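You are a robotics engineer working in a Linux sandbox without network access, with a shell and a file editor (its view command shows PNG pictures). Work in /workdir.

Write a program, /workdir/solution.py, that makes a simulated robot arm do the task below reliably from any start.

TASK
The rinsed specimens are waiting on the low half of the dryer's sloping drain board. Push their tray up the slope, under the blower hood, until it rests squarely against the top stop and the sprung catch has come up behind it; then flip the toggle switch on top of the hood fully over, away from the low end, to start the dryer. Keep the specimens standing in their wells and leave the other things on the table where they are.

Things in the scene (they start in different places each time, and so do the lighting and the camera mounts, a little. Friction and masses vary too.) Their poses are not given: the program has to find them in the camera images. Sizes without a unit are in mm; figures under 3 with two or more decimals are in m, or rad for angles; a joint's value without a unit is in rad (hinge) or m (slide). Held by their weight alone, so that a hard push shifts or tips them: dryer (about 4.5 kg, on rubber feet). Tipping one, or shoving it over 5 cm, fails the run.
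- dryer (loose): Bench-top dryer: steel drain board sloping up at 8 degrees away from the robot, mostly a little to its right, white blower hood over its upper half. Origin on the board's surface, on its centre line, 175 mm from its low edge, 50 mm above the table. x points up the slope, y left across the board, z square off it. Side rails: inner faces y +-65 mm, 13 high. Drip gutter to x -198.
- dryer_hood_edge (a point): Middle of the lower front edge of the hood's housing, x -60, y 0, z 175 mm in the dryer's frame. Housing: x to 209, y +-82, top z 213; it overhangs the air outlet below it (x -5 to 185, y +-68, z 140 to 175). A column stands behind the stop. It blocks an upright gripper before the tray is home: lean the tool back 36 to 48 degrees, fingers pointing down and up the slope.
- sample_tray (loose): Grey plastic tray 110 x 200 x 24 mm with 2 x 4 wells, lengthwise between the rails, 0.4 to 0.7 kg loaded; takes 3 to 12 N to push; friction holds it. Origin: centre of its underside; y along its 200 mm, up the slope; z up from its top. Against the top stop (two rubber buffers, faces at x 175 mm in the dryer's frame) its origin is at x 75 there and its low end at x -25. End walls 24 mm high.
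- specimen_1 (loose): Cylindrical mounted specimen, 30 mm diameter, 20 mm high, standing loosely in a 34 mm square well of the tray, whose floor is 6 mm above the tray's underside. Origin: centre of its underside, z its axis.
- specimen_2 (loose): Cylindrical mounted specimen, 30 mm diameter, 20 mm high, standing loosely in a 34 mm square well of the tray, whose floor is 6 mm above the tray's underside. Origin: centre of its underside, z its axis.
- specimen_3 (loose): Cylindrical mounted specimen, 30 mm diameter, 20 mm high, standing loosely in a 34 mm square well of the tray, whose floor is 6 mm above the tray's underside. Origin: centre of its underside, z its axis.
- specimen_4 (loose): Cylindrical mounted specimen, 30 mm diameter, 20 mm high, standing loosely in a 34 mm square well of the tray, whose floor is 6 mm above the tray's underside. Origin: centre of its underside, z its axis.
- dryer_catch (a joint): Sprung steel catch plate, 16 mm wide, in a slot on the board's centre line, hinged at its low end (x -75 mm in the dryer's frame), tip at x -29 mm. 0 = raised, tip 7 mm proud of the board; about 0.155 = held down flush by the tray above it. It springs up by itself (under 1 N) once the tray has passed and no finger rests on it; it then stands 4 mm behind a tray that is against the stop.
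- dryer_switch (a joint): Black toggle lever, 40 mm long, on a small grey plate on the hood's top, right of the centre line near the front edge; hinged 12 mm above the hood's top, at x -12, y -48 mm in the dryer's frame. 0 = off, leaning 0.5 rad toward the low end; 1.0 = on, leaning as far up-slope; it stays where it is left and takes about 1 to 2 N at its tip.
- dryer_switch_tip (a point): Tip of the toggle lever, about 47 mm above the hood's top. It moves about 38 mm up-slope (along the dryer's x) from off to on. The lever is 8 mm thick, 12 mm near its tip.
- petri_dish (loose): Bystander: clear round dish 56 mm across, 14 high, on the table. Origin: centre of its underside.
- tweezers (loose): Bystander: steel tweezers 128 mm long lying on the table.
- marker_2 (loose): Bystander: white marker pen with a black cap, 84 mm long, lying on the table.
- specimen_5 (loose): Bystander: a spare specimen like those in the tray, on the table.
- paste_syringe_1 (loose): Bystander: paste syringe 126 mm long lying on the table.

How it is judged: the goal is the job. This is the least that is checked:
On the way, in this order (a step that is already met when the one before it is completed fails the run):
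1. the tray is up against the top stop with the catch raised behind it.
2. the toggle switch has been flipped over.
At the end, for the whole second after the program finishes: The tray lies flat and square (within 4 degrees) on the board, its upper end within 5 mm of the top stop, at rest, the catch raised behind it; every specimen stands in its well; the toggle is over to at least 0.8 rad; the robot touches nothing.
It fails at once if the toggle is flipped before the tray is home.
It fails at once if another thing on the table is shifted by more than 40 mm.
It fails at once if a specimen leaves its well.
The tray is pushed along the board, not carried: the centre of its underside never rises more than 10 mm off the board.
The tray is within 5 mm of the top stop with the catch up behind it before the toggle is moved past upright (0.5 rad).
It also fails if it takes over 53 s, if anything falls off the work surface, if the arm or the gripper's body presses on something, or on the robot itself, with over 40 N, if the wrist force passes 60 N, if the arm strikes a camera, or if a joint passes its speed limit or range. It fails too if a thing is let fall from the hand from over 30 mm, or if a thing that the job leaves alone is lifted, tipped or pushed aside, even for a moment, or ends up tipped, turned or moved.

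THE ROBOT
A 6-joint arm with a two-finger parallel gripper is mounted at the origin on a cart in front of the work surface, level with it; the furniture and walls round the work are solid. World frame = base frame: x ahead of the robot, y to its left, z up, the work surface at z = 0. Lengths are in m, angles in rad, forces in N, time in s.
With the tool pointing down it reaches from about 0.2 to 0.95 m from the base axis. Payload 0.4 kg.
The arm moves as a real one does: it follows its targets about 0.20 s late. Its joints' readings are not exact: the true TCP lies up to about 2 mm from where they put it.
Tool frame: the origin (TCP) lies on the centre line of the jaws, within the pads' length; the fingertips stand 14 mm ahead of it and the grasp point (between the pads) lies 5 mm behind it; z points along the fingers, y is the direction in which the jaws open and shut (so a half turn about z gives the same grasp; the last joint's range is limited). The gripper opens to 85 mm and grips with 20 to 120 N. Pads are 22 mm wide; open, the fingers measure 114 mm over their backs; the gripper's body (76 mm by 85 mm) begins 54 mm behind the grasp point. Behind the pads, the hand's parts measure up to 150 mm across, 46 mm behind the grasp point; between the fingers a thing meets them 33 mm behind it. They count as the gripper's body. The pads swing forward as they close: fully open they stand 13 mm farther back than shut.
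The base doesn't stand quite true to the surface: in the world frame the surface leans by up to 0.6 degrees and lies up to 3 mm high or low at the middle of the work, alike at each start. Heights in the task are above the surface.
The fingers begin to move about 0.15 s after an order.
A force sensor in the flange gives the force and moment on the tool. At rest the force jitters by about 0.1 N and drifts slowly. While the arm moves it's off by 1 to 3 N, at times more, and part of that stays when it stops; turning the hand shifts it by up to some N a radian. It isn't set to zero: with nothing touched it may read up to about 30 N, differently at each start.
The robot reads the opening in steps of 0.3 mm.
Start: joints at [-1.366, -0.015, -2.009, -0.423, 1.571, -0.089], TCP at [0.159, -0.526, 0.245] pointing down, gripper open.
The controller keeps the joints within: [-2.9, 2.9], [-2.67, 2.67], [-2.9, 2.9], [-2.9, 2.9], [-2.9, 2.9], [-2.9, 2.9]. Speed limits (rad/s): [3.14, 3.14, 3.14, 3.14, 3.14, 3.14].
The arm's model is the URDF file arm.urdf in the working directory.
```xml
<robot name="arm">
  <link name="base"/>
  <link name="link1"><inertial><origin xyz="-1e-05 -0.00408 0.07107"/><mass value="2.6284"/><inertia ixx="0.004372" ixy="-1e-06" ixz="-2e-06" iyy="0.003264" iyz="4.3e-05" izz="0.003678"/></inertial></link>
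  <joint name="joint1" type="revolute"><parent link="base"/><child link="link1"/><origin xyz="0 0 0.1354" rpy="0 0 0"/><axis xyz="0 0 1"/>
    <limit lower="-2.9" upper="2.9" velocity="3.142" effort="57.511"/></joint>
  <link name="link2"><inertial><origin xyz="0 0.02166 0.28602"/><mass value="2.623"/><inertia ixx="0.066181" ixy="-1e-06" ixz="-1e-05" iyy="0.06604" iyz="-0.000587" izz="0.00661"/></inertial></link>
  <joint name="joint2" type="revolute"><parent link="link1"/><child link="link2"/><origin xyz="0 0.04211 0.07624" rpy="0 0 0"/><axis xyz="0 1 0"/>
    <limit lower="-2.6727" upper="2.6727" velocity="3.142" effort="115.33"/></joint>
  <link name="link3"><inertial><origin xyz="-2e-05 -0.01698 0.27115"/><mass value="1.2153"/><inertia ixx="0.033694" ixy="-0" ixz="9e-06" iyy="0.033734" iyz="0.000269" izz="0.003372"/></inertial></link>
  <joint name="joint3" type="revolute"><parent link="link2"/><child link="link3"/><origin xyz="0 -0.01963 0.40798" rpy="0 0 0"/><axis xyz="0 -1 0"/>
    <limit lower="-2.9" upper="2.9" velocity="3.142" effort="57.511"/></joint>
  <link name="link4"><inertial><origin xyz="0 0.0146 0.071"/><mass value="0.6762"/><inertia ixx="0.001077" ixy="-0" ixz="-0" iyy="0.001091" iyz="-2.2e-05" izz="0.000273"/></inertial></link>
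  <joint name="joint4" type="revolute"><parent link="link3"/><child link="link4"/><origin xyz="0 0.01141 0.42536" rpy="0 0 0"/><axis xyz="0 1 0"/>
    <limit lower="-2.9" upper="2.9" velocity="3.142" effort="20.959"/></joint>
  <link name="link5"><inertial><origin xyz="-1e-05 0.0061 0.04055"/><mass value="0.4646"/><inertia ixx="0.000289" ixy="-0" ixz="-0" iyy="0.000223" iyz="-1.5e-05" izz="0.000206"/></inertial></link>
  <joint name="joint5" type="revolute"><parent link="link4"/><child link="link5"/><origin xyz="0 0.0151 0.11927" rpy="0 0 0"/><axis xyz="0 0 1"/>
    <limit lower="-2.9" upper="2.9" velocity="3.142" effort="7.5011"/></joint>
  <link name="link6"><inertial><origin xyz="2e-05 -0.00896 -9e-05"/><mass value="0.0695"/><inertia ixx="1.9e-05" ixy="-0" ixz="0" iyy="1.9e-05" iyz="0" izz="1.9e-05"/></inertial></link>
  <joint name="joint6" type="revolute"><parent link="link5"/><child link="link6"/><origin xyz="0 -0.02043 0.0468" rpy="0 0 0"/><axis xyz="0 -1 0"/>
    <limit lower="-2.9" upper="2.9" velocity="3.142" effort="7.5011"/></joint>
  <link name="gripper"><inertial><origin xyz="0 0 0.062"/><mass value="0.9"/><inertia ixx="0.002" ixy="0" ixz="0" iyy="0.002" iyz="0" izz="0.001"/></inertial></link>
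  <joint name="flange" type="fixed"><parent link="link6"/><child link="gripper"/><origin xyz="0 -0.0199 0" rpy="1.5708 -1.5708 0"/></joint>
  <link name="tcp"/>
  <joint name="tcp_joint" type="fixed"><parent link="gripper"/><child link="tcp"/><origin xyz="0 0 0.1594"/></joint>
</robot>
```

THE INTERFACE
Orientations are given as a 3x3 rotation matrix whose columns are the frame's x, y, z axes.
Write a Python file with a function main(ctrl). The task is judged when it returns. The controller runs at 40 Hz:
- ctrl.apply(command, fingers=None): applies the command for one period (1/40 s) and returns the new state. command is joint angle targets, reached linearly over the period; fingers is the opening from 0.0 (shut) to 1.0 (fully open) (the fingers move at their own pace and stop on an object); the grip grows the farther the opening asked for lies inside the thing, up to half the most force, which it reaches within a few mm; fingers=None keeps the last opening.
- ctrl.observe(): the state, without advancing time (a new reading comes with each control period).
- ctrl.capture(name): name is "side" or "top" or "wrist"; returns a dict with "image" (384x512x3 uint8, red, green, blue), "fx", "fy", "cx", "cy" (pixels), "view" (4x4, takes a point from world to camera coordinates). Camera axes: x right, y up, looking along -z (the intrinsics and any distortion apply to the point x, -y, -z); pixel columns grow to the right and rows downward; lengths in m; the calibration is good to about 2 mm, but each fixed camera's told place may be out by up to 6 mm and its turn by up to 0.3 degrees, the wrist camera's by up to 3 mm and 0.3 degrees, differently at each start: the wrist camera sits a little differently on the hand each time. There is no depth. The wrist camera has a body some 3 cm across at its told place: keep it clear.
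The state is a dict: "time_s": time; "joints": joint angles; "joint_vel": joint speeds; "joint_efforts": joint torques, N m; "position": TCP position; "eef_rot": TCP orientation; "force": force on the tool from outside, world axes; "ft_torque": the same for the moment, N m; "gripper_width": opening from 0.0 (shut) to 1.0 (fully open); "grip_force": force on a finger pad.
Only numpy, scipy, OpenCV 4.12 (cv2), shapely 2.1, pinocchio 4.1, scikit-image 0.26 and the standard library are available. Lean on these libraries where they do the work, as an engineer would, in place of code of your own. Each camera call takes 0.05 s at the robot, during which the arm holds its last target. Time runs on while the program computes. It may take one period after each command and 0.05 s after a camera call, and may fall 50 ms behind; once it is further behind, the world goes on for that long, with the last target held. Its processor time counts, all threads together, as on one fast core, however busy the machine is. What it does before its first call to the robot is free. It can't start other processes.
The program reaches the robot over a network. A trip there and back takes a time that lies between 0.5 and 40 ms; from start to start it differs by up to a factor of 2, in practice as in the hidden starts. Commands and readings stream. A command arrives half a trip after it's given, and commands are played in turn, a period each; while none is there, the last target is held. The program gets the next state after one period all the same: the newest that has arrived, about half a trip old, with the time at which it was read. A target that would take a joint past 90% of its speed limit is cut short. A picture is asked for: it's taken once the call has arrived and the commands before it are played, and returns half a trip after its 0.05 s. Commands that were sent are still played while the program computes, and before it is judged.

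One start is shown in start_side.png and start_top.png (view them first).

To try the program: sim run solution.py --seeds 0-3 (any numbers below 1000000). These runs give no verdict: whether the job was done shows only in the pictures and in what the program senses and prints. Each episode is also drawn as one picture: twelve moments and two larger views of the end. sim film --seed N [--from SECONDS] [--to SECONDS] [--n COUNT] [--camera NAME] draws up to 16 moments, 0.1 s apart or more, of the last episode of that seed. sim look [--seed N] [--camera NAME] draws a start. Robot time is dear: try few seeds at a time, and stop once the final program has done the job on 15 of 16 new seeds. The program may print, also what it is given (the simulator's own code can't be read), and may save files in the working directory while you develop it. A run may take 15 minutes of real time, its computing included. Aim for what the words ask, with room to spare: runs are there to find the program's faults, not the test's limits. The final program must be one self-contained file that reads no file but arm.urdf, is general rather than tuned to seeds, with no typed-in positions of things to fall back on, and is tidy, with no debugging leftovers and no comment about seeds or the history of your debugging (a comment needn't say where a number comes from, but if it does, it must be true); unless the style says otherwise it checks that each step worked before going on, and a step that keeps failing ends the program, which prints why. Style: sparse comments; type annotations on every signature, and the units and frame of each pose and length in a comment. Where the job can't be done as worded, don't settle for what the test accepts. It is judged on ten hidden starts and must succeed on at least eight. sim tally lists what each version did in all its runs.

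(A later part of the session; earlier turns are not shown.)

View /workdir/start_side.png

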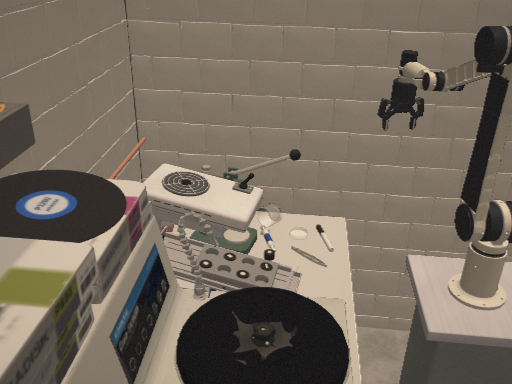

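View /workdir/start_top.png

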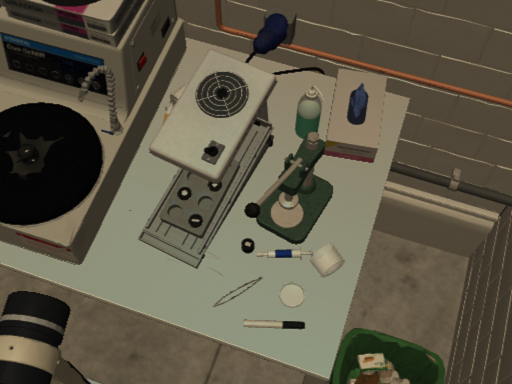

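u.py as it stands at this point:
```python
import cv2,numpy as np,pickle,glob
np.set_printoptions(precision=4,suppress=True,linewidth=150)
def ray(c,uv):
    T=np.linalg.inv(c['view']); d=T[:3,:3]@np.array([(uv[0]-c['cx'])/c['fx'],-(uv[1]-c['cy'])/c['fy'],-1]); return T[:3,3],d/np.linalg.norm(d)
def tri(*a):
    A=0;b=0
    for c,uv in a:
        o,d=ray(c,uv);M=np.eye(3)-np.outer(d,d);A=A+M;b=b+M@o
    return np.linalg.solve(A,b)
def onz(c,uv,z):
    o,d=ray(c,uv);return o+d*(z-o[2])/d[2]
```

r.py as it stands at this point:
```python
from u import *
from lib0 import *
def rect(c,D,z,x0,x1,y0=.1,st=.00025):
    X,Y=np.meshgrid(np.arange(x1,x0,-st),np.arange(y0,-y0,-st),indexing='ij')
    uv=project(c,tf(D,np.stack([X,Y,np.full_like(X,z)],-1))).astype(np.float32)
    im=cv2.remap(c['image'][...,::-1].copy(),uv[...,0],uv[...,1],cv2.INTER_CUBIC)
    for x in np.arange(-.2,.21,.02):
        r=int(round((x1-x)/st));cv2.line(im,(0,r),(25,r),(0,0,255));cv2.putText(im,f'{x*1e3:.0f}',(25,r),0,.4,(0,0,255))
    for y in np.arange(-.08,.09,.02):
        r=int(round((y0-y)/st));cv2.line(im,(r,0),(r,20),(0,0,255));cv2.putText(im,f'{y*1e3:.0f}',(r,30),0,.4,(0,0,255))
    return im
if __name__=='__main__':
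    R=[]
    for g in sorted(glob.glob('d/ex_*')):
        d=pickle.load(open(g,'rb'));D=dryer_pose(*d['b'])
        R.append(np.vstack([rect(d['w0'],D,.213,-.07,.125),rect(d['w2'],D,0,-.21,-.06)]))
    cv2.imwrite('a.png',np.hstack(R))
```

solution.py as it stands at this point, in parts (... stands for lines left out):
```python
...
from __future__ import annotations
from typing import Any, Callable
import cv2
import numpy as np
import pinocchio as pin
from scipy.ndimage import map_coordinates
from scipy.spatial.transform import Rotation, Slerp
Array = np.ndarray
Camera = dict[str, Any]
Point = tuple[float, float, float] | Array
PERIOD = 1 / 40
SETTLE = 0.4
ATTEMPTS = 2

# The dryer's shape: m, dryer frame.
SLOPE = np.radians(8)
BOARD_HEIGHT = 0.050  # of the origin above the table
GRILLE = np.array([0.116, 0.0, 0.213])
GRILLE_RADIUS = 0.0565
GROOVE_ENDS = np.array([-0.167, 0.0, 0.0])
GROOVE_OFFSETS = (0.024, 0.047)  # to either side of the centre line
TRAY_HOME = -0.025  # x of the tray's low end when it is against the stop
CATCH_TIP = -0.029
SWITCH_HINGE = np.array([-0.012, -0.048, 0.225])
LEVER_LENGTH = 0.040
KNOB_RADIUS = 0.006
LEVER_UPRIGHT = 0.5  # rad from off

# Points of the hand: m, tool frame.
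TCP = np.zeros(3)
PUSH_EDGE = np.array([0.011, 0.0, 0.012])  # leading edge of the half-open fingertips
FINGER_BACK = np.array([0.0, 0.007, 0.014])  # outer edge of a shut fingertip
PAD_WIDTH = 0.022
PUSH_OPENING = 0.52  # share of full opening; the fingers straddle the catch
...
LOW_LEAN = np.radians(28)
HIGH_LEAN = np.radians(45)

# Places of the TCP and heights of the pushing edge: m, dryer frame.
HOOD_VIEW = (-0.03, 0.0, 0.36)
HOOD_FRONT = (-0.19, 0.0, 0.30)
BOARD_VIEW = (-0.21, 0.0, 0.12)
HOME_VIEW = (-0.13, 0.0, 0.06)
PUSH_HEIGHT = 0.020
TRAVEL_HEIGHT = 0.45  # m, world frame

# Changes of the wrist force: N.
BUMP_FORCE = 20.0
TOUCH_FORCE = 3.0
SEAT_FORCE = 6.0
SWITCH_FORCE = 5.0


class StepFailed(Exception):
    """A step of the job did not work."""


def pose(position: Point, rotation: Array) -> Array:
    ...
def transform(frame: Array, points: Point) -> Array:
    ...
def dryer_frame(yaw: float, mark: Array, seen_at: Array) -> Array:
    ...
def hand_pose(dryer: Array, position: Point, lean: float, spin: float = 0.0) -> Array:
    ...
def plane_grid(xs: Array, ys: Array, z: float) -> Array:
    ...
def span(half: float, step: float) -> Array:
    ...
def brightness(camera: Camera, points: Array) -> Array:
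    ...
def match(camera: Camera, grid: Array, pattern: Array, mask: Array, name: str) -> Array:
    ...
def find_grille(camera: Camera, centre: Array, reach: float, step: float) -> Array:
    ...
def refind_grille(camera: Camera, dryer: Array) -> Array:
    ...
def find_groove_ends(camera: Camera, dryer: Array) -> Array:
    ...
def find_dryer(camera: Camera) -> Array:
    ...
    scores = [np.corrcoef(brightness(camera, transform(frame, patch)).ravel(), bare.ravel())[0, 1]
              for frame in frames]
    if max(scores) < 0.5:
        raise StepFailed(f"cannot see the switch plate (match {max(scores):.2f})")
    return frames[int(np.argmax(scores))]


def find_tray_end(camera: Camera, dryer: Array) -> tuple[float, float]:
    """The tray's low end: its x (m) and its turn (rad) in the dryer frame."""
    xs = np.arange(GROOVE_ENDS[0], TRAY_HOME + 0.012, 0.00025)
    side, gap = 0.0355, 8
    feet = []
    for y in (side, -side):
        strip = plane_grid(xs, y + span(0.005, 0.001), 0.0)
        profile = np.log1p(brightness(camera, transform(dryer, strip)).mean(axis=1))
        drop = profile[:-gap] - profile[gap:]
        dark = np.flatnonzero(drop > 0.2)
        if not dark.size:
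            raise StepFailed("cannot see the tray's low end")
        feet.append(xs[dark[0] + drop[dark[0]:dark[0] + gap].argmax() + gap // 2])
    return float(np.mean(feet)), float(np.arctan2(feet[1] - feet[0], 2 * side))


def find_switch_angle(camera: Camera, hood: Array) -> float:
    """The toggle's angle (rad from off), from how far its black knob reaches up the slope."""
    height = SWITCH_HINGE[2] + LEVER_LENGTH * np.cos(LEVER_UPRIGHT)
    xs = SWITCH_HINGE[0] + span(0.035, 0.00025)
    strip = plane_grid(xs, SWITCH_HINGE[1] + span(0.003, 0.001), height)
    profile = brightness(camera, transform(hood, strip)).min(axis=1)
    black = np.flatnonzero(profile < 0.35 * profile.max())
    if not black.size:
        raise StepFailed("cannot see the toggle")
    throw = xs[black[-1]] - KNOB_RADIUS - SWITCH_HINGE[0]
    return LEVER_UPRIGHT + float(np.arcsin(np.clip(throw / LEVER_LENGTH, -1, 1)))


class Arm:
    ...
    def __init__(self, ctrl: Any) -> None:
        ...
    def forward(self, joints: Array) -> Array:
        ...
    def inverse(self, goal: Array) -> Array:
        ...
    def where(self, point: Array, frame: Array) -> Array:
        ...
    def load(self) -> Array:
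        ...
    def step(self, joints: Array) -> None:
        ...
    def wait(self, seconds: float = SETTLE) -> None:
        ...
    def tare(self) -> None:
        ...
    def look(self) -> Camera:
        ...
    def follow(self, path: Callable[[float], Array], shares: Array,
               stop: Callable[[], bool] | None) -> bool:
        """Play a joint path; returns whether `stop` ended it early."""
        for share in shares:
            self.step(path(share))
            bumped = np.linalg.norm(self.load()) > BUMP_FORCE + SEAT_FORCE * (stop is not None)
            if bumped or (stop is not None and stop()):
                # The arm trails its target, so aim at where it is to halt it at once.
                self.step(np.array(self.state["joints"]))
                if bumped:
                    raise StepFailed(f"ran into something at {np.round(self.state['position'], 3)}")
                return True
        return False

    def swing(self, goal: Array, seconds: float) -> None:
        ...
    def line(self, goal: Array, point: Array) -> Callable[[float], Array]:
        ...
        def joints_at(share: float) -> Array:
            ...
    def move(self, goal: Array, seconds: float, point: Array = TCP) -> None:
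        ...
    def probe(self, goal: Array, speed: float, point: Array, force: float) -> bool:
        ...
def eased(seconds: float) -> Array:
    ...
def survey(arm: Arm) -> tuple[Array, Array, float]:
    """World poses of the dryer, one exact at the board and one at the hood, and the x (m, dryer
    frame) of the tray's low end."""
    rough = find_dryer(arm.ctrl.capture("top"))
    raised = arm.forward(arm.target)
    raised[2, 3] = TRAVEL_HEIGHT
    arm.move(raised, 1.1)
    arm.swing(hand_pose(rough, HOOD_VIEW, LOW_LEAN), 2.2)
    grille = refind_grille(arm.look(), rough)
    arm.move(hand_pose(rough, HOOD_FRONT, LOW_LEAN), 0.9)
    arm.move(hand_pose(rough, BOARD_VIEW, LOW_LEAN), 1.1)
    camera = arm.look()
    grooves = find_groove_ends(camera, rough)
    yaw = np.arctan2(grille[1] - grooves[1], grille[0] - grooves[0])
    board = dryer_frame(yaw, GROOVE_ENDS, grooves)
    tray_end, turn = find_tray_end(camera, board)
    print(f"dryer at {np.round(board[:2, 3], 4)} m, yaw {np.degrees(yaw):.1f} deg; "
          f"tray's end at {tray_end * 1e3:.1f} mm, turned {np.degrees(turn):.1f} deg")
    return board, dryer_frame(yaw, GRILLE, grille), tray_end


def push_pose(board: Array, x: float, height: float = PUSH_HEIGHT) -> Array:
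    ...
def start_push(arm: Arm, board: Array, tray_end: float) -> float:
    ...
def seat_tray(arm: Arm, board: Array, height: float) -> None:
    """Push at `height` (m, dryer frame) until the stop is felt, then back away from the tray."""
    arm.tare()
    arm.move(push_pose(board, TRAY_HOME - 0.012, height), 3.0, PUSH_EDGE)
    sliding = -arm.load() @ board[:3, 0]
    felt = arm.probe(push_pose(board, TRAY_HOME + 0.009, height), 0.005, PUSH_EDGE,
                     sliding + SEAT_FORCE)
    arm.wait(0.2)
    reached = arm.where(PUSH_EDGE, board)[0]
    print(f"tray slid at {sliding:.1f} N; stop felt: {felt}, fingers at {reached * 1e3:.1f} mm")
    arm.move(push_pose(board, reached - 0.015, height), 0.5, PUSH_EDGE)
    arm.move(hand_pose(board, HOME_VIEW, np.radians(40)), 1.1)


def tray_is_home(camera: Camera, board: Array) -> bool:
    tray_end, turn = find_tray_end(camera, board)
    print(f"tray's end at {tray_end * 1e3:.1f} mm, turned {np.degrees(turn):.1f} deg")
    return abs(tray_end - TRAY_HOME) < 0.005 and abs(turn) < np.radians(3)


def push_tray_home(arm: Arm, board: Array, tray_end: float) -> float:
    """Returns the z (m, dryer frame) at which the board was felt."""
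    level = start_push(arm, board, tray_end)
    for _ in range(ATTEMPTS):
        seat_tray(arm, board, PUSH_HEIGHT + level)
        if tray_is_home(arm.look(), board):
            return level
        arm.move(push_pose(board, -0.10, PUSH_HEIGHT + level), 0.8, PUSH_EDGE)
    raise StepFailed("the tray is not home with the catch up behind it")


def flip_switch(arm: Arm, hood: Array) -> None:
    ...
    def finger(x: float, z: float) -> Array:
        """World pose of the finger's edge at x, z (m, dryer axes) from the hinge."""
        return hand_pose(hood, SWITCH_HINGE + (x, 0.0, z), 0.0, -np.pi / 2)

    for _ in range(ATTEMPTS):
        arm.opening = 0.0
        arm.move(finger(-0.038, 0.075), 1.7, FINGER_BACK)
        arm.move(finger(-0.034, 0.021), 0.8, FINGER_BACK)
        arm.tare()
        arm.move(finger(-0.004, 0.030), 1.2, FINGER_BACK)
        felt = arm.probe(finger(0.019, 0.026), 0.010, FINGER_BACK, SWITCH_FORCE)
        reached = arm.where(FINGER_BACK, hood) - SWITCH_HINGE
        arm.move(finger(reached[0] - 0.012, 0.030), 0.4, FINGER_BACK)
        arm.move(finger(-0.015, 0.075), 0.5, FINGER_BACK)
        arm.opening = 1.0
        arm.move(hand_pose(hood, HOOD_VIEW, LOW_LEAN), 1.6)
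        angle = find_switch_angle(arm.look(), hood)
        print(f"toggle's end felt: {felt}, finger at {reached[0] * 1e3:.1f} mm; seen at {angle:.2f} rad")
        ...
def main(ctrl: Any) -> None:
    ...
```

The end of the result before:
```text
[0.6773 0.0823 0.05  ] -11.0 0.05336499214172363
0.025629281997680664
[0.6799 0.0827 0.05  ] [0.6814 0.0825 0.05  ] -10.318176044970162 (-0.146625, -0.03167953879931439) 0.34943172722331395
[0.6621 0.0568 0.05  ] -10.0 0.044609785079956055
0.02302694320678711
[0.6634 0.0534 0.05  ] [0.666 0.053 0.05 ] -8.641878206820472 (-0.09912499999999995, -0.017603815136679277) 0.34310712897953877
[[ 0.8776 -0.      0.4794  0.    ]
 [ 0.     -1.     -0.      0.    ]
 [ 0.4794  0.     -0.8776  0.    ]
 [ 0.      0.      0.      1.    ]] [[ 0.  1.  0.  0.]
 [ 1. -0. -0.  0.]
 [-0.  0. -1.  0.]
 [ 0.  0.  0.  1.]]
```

```bash
cd /workdir; cat solution.py wrap.txt > dev.py; sim run dev.py --seeds 5
```

```text
seed 5: ran (31.47 s)
  peaks (forces smoothed over 0.04 s; joint_speed as a share of its limit): {'wrist_N': 10.85, 'joint_speed': 0.34}
  printed:
    dryer at [0.6799 0.0827] m, yaw -10.3 deg; tray's end at -146.9 mm, turned -1.8 deg
    board felt at z 0.6 mm
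    tray slid at 3.2 N; stop felt: True, fingers at -26.9 mm
    tray's end at -91.2 mm, turned -62.1 deg
    tray slid at 1.3 N; stop felt: True, fingers at -26.9 mm
    tray's end at -91.0 mm, turned -62.2 deg
    stopped: the tray is not home with the catch up behind it
    d/run_1799221867706965413.pkl
seed 5 drawn, picture: /workdir/pics/film_5_5.png
1 run
```

```bash
cd /workdir; cat > an.py <<'E'
from u import *
import sys
from solution import *
def load(g):
    log,caps=pickle.load(open(g,'rb'));C=[c for _,_,c in caps]
    R=find_dryer(C[0]);gr=refind_grille(C[1],R);go=find_groove_ends(C[2],R);yaw=np.arctan2(*(gr-go)[1::-1])
    return log,caps,C,dryer_frame(yaw,GROOVE_ENDS,go),dryer_frame(yaw,GRILLE,gr)
def plot(log,B,name):
    im=np.full((700,1700,3),255,np.uint8);t=np.array([s['time_s'] for _,s in log]);F=np.array([s['force'] for _,s in log]);F=(F-F[0])@B[:3,:3]
    P=np.array([transform(np.linalg.inv(B)@pose(s['position'],s['eef_rot']),PUSH_EDGE) for _,s in log])
    for v in range(-20,21,5): cv2.line(im,(0,350-v*16),(1700,350-v*16),(220,)*3);cv2.putText(im,str(v),(0,350-v*16),0,.5,0)
    for v in range(0,45,2): cv2.line(im,(v*48,0),(v*48,700),(220,)*3);cv2.putText(im,str(v),(v*48,690),0,.5,0)
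    for y,c in [(F[:,0],(0,0,255)),(F[:,1],(0,160,0)),(F[:,2],(255,0,0)),(P[:,0]*100,(0,0,0)),(P[:,2]*100,(150,150,150))]:
        cv2.polylines(im,[np.c_[t*48,350-y*16].astype(np.int32)],False,c)
    cv2.imwrite(name,im)
if __name__=='__main__':
    log,caps,C,B,H=load(sorted(glob.glob('d/run*'))[int(sys.argv[1])]);plot(log,B,'p.png')
    cv2.imwrite('a.png',np.hstack([cv2.resize(c['image'][...,::-1],None,fx=2,fy=2,interpolation=cv2.INTER_CUBIC) for c in C[3:5]]))
E
python an.py -1
```

View /workdir/pics/film_5_5.png

View /workdir/a.png

View /workdir/p.png

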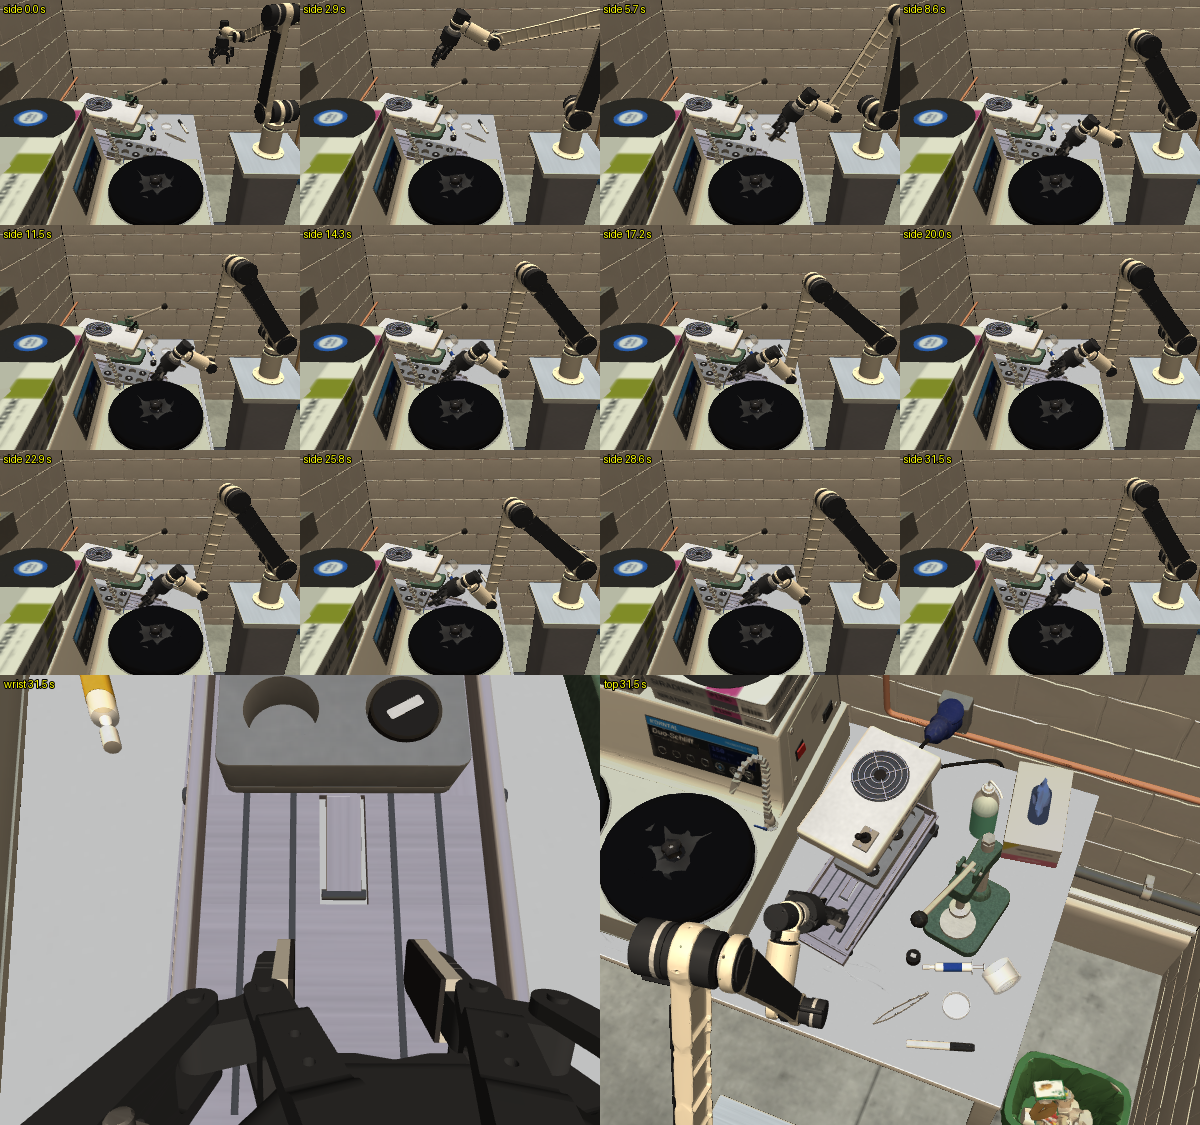

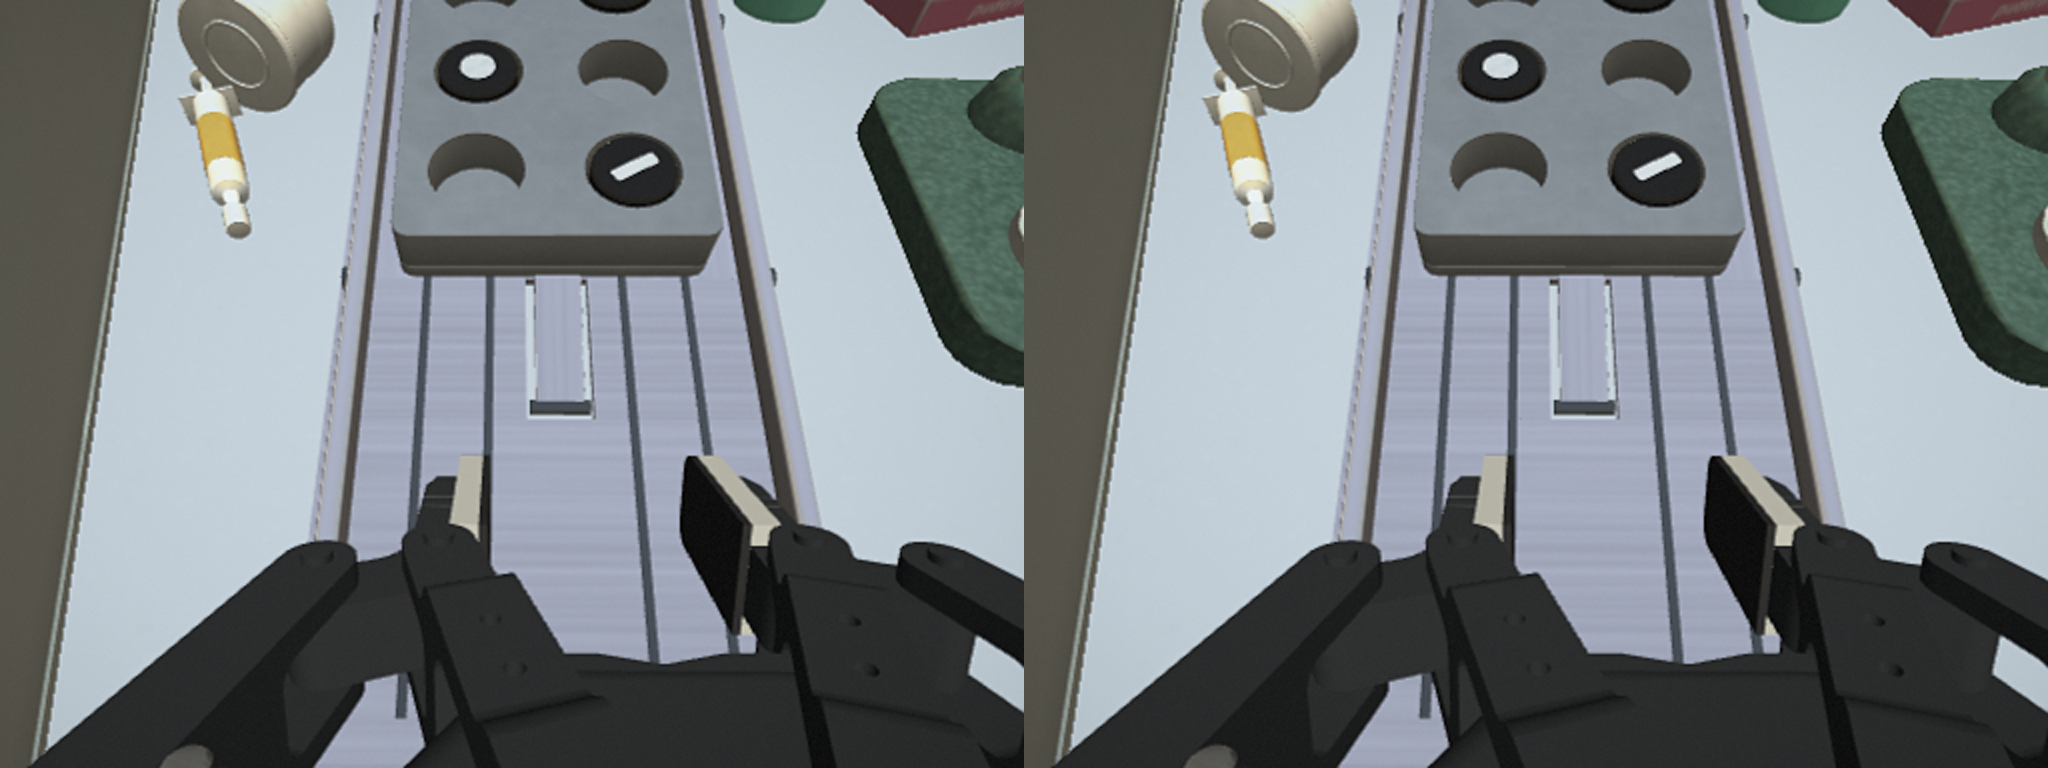

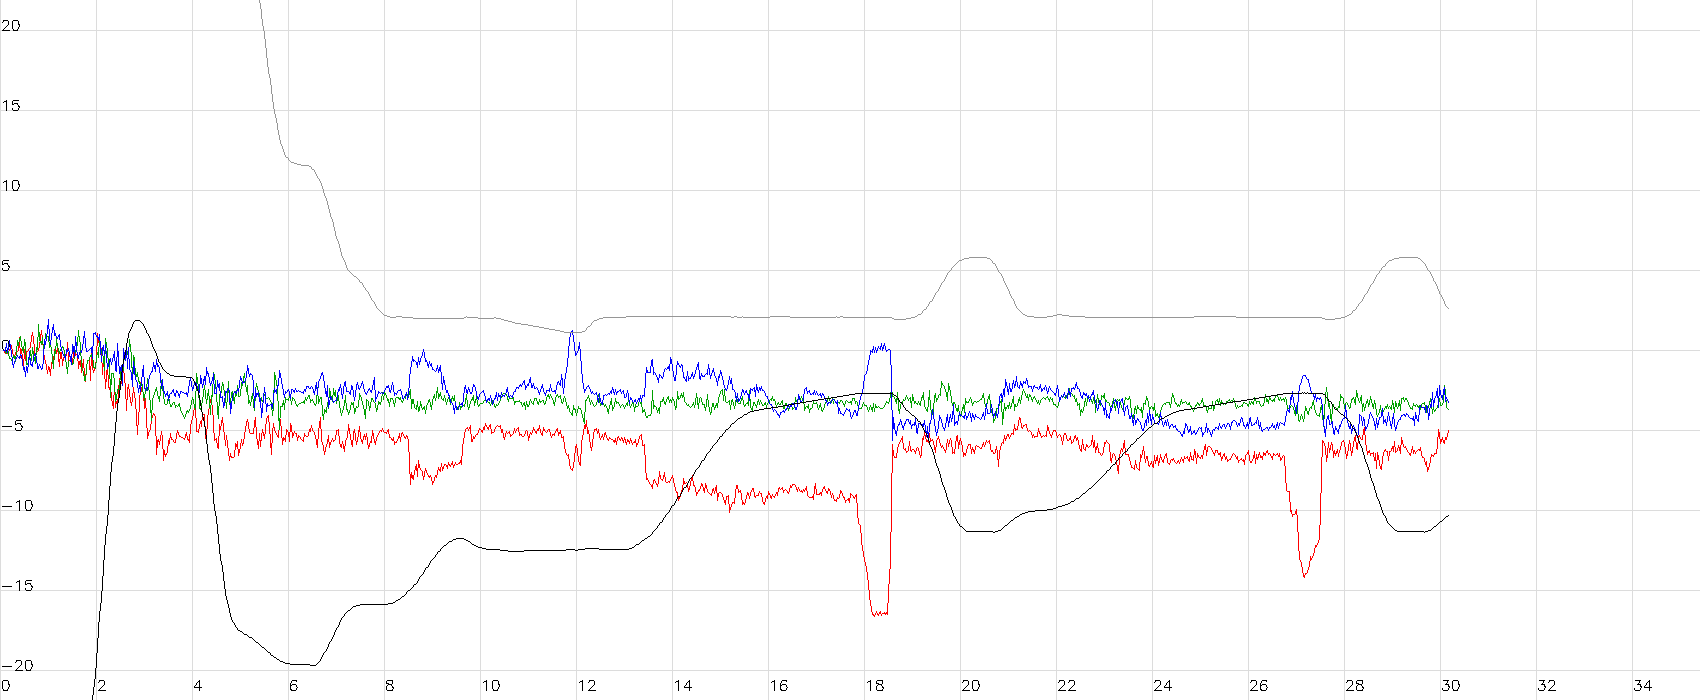

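```bash
cd /workdir; python - <<'E'
s=open('solution.py').read()
a=s.index('def find_tray_end');b=s.index('def find_switch_angle')
s=s[:a]+'''def find_dark_edge(camera: Camera, dryer: Array, start: float, y: float) -> float:
    """The x at which the board first looks dark, going up the line at `y` from x = `start`
    (all m, dryer frame)."""
    xs, gap = np.arange(start, TRAY_HOME + 0.02, 0.00025), 8
    strip = plane_grid(xs, y + span(0.004, 0.001), 0.0)
    profile = np.log1p(brightness(camera, transform(dryer, strip)).mean(axis=1))
    drop = profile[:-gap] - profile[gap:]
    dark = np.flatnonzero(drop > 0.2)
    if not dark.size:
        raise StepFailed("cannot see the tray's low end")
    return float(xs[dark[0] + drop[dark[0]:dark[0] + gap].argmax() + gap // 2])


def find_tray_end(camera: Camera, dryer: Array, start: float) -> tuple[float, float]:
    """The x (m) and turn (rad), dryer frame, of the tray's shaded end wall beyond x = `start`."""
    side = float(np.mean(GROOVE_OFFSETS))
    left, right = (find_dark_edge(camera, dryer, start, y) for y in (side, -side))
    return (left + right) / 2, float(np.arctan2(right - left, 2 * side))


'''+s[b:]
s=s.replace("find_tray_end(camera, board)\n    print(f\"dryer","find_tray_end(camera, board, GROOVE_ENDS[0])\n    print(f\"dryer")
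a=s.index('def tray_is_home');b=s.index('def push_tray_home')
s=s[:a]+'''def tray_is_home(camera: Camera, board: Array) -> bool:
    """Seen from low down, a raised catch hides the foot of the tray's end wall."""
    tray_end, turn = find_tray_end(camera, board, CATCH_HINGE)
    hidden = find_dark_edge(camera, board, CATCH_HINGE + 0.015, 0.0) - tray_end
    print(f"tray's end at {tray_end * 1e3:.1f} mm, turned {np.degrees(turn):.1f} deg; "
          f"the catch overlaps it by {hidden * 1e3:.1f} mm")
    return abs(tray_end - TRAY_HOME) < 0.01 and abs(turn) < np.radians(3) and hidden > 0.001


'''+s[b:]
s=s.replace("CATCH_TIP = -0.029","CATCH_HINGE = -0.075").replace("HOME_VIEW = (-0.13, 0.0, 0.06)","HOME_VIEW = (-0.175, 0.0, 0.035)")
s=s.replace("BUMP_FORCE + SEAT_FORCE * (stop is not None)","BUMP_FORCE").replace("BUMP_FORCE = 20.0","BUMP_FORCE = 25.0")
s=s.replace("np.radians(40)), 1.1)","np.radians(40)), 1.3)")
open('solution.py','w').write(s)
E
cat solution.py wrap.txt > dev.py; sim run dev.py --seeds 6; python an.py -1
```

View /workdir/a.png

View /workdir/p.png

```text
seed 6: ran (30.99 s)
  peaks (forces smoothed over 0.04 s; joint_speed as a share of its limit): {'wrist_N': 10.77, 'joint_speed': 0.52}
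  printed:
    dryer at [0.6634 0.0535] m, yaw -8.6 deg; tray's end at -98.9 mm, turned -0.6 deg
    board felt at z 0.2 mm
    tray slid at 1.3 N; stop felt: True, fingers at -23.7 mm
    tray's end at -22.4 mm, turned 0.2 deg; the catch overlaps it by 2.9 mm
    toggle's end felt: True, finger at 6.8 mm; seen at 0.86 rad
    done: the tray is home and the dryer is on
    d/run_1799221939810866765.pkl
seed 6 drawn, picture: /workdir/pics/film_6_6.png
1 run
```

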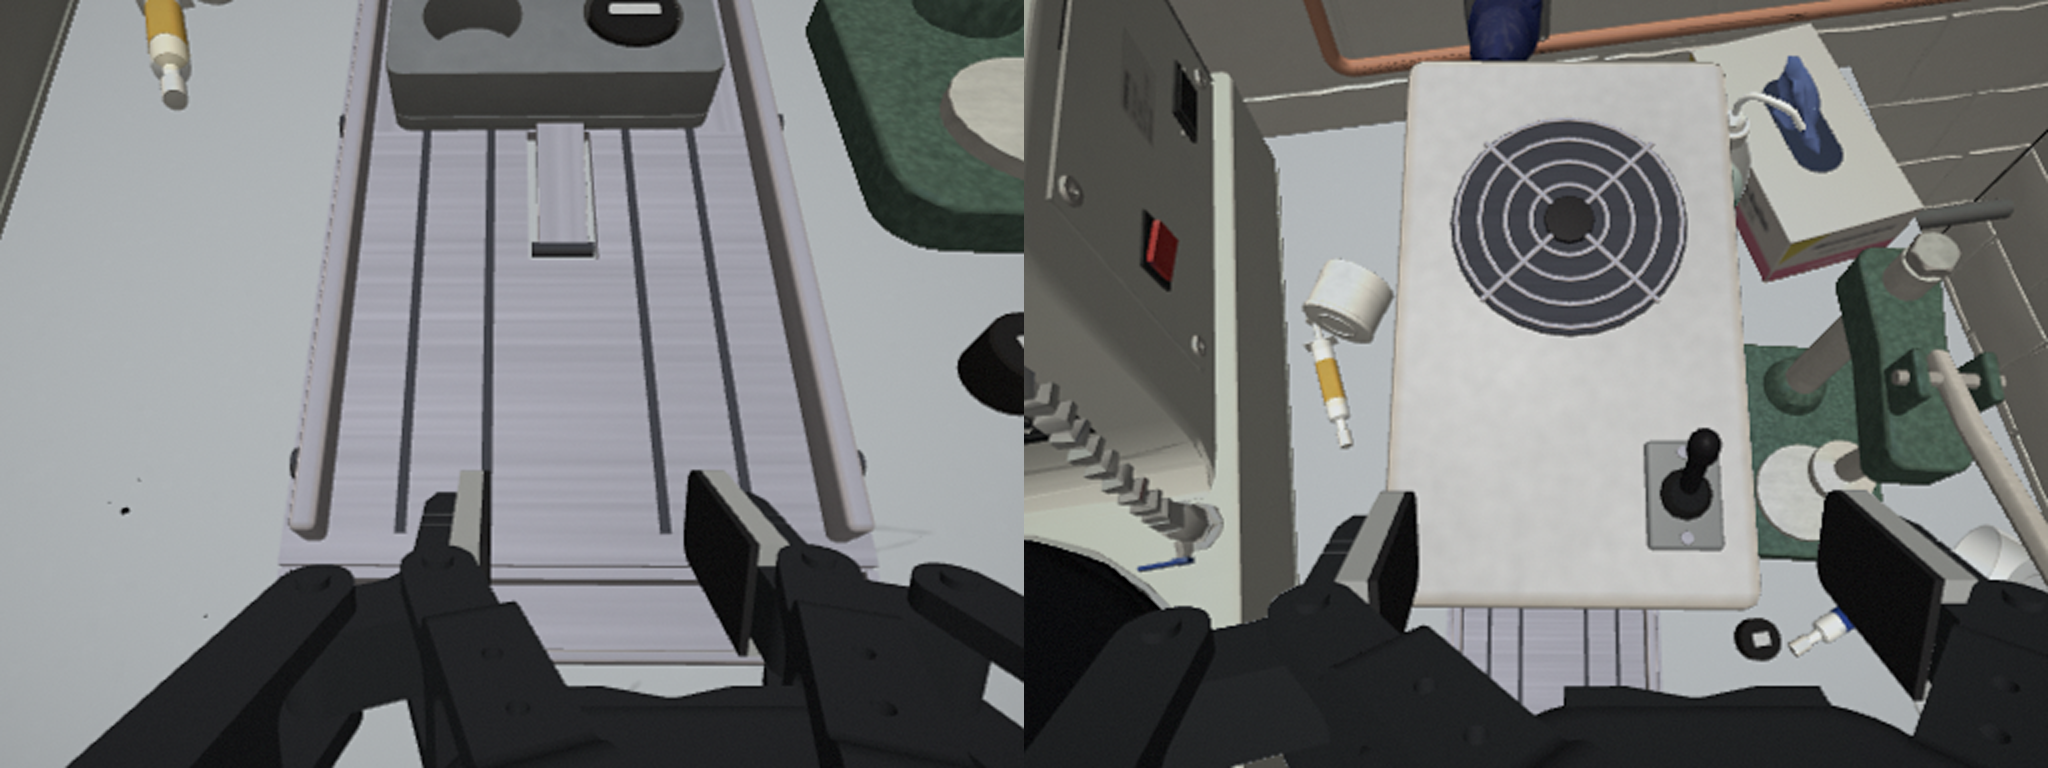

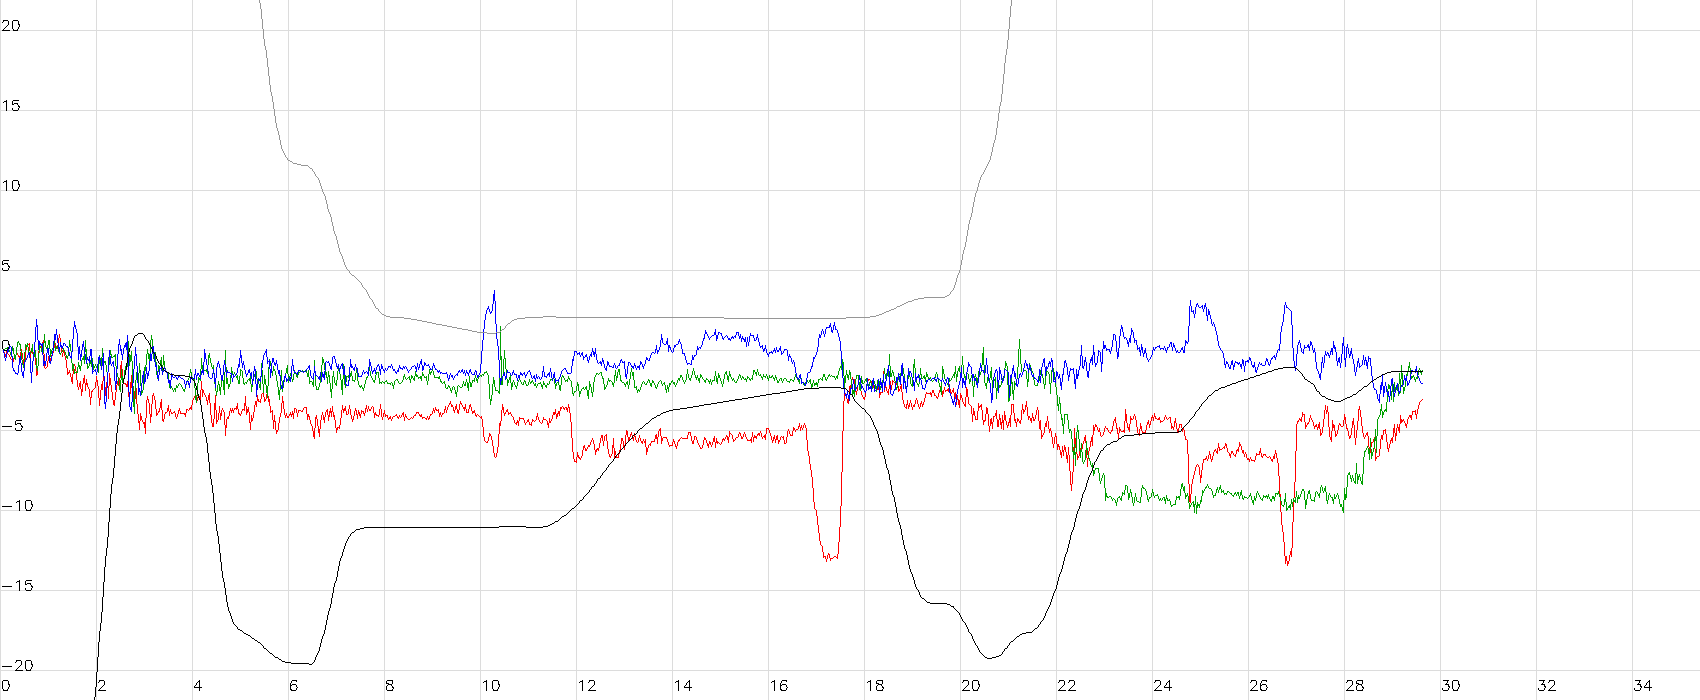

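```bash
cd /workdir; python - <<'E'
from an import *
from r import rect
log,caps,C,B,H=load(sorted(glob.glob('d/run*'))[-1]);print(B[:3,3],H[:3,3])
cv2.imwrite('a.png',np.hstack([rect(C[1],H,.213,-.07,.22),rect(C[4],H,.260,-.07,.22),]))
for c in (C[1],C[4]):
  for z,y in ((.213,0.03),(.216,-.036),(.26,-.048)):
    xs=np.arange(-.07,.22,.00025);p=brightness(c,transform(H,plane_grid(xs,np.array([y]),z)))[:,0];g=np.gradient(p)
    from scipy.signal import find_peaks
    i,_=find_peaks(abs(g),height=3,distance=8);print(z,y,[(round(xs[k]*1e3,1),int(g[k])) for k in i if xs[k]<.07 or xs[k]>.16])
E
sim film --seed 6 --from 22 --to 30 --n 12 --camera side
```

View /workdir/a.png

```text
[0.6634 0.0535 0.05  ] [0.6645 0.0533 0.05  ]
0.213 0.03 [(np.float64(-67.2), 12), (np.float64(-60.0), 10), (np.float64(67.8), -19), (np.float64(163.5), 14), (np.float64(167.0), 4), (np.float64(207.8), -19)]
0.216 -0.036 [(np.float64(-61.2), -13), (np.float64(-37.5), -18), (np.float64(10.0), 23), (np.float64(161.3), 4), (np.float64(205.5), -16), (np.float64(207.5), 15), (np.float64(216.3), -4), (np.float64(219.5), 4)]
0.26 -0.048 [(np.float64(-57.7), -21), (np.float64(-36.7), -25), (np.float64(-34.7), -21), (np.float64(-29.0), 3), (np.float64(-21.0), 23), (np.float64(-17.5), -8), (np.float64(-13.7), 10), (np.float64(-11.5), 4), (np.float64(3.5), 21), (np.float64(168.5), -17), (np.float64(173.5), 18), (np.float64(181.5), -7), (np.float64(183.5), 4), (np.float64(185.8), 6), (np.float64(190.8), -6)]
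0.213 0.03 [(np.float64(-61.2), -10), (np.float64(68.5), -26), (np.float64(163.3), 17), (np.float64(165.5), 5), (np.float64(207.5), -18)]
0.216 -0.036 [(np.float64(-61.5), -16), (np.float64(-37.0), -19), (np.float64(10.5), 11), (np.float64(160.5), 4), (np.float64(205.5), -10), (np.float64(210.3), -15), (np.float64(217.3), -5)]
0.26 -0.048 [(np.float64(-57.0), -15), (np.float64(-37.0), -21), (np.float64(-34.7), 5), (np.float64(-20.5), -11), (np.float64(-17.5), -6), (np.float64(-13.7), 6), (np.float64(-11.0), 10), (np.float64(-5.7), -19), (np.float64(2.0), 3), (np.float64(8.8), 45), (np.float64(169.8), -12), (np.float64(174.8), 15), (np.float64(182.8), -6), (np.float64(184.8), 4), (np.float64(187.0), 8), (np.float64(191.3), -7)]
picture: /workdir/pics/part_0_6.png
```

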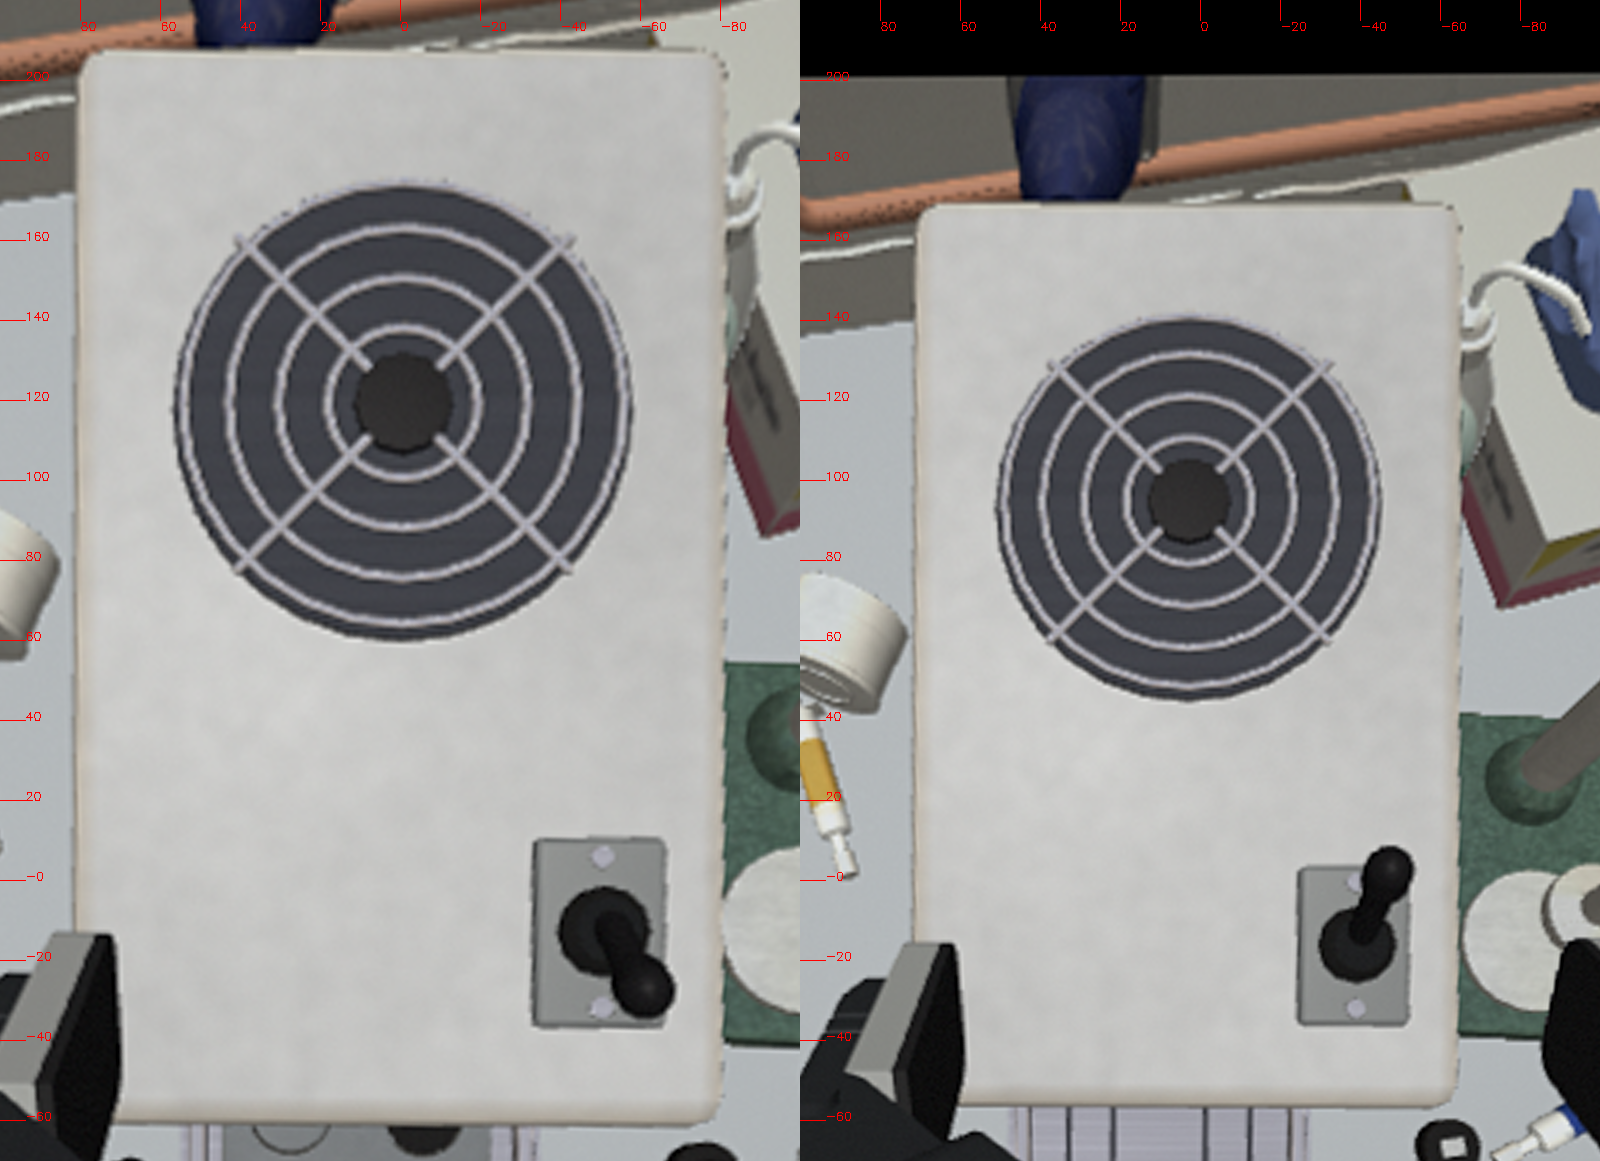

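```bash
cd /workdir; python - <<'E'
s=open('solution.py').read()
s=s.replace("GRILLE = np.array([0.116","GRILLE = np.array([0.117")
s=s.replace("LEVER_LENGTH = 0.040","KNOB_REACH = 0.034  # from the hinge to the knob's centre").replace("LEVER_LENGTH","KNOB_REACH")
s=s.replace("finger(-0.034, 0.021)","finger(-0.034, 0.019)").replace("finger(-0.004, 0.030), 1.2","finger(-0.002, 0.027), 1.3")
s=s.replace("finger(0.019, 0.026), 0.010","finger(0.018, 0.023), 0.007").replace("SWITCH_FORCE = 5.0","SWITCH_FORCE = 5.5")
s=s.replace("reached[0] - 0.012, 0.030","reached[0] - 0.012, 0.027")
s=s.replace('''        print(f"toggle's end felt: {felt}, finger at {reached[0] * 1e3:.1f} mm; seen at {angle:.2f} rad")''','''        print(f"toggle's end felt: {felt}, finger at {reached[0] * 1e3:.1f} mm; "
              f"toggle seen at {angle:.2f} rad")''')
s=s.replace('''        angle = find_switch_angle(arm.look(), hood)
''','''        angle = find_switch_angle(arm.look(), hood)
''')
s=s.replace('''    height = SWITCH_HINGE[2] + KNOB''','''    hood = hood.copy()
    hood[:3, 3] = refind_grille(camera, hood) - hood[:3, :3] @ GRILLE
    height = SWITCH_HINGE[2] + KNOB''')
open('solution.py','w').write(s)
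E
cat solution.py wrap.txt > dev.py; sim run dev.py --seeds 0-3
```

```text
seed 0: ran (31.24 s)
  peaks (forces smoothed over 0.04 s; joint_speed as a share of its limit): {'wrist_N': 11.38, 'joint_speed': 0.52}
  printed:
    dryer at [0.6683 0.0493] m, yaw -14.7 deg; tray's end at -109.0 mm, turned 0.4 deg
    board felt at z 0.3 mm
    tray slid at 1.3 N; stop felt: True, fingers at -23.5 mm
    tray's end at -24.4 mm, turned 0.2 deg; the catch overlaps it by 2.9 mm
    toggle's end felt: True, finger at 6.7 mm; toggle seen at 1.00 rad
    done: the tray is home and the dryer is on
    d/run_1799222012370240220.pkl
seed 1: ran (33.36 s)
  peaks (forces smoothed over 0.04 s; joint_speed as a share of its limit): {'wrist_N': 11.63, 'joint_speed': 0.52}
  printed:
    dryer at [0.6668 0.0841] m, yaw 0.7 deg; tray's end at -147.5 mm, turned -1.2 deg
    board felt at z 0.0 mm
    tray slid at 5.4 N; stop felt: True, fingers at -22.9 mm
    tray's end at -24.0 mm, turned 0.8 deg; the catch overlaps it by 3.5 mm
    toggle's end felt: True, finger at 7.1 mm; toggle seen at 0.97 rad
    done: the tray is home and the dryer is on
    d/run_1799222013745350338.pkl
seed 2: ran (33.32 s)
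  peaks (forces smoothed over 0.04 s; joint_speed as a share of its limit): {'wrist_N': 9.9, 'joint_speed': 0.52}
  printed:
    dryer at [0.6489 0.0506] m, yaw -13.7 deg; tray's end at -120.1 mm, turned -1.8 deg
    board felt at z 0.2 mm
    tray slid at 4.2 N; stop felt: True, fingers at -22.8 mm
    tray's end at -24.5 mm, turned 0.0 deg; the catch overlaps it by 3.0 mm
    toggle's end felt: True, finger at 7.4 mm; toggle seen at 0.99 rad
    done: the tray is home and the dryer is on
    d/run_1799222014939311947.pkl
seed 3: ran (32.67 s)
  peaks (forces smoothed over 0.04 s; joint_speed as a share of its limit): {'wrist_N': 8.85, 'joint_speed': 0.52}
  printed:
    dryer at [0.6414 0.0469] m, yaw -5.1 deg; tray's end at -144.9 mm, turned -1.0 deg
    board felt at z 0.4 mm
    tray slid at 0.8 N; stop felt: True, fingers at -24.2 mm
    tray's end at -23.0 mm, turned 0.8 deg; the catch overlaps it by 3.2 mm
    toggle's end felt: True, finger at 5.2 mm; toggle seen at 0.99 rad
    done: the tray is home and the dryer is on
    d/run_1799222013576583178.pkl
seed 0 drawn, picture: /workdir/pics/film_10_0.png
seed 1 drawn, picture: /workdir/pics/film_10_1.png
seed 2 drawn, picture: /workdir/pics/film_10_2.png
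seed 3 drawn, picture: /workdir/pics/film_10_3.png
4 run
```

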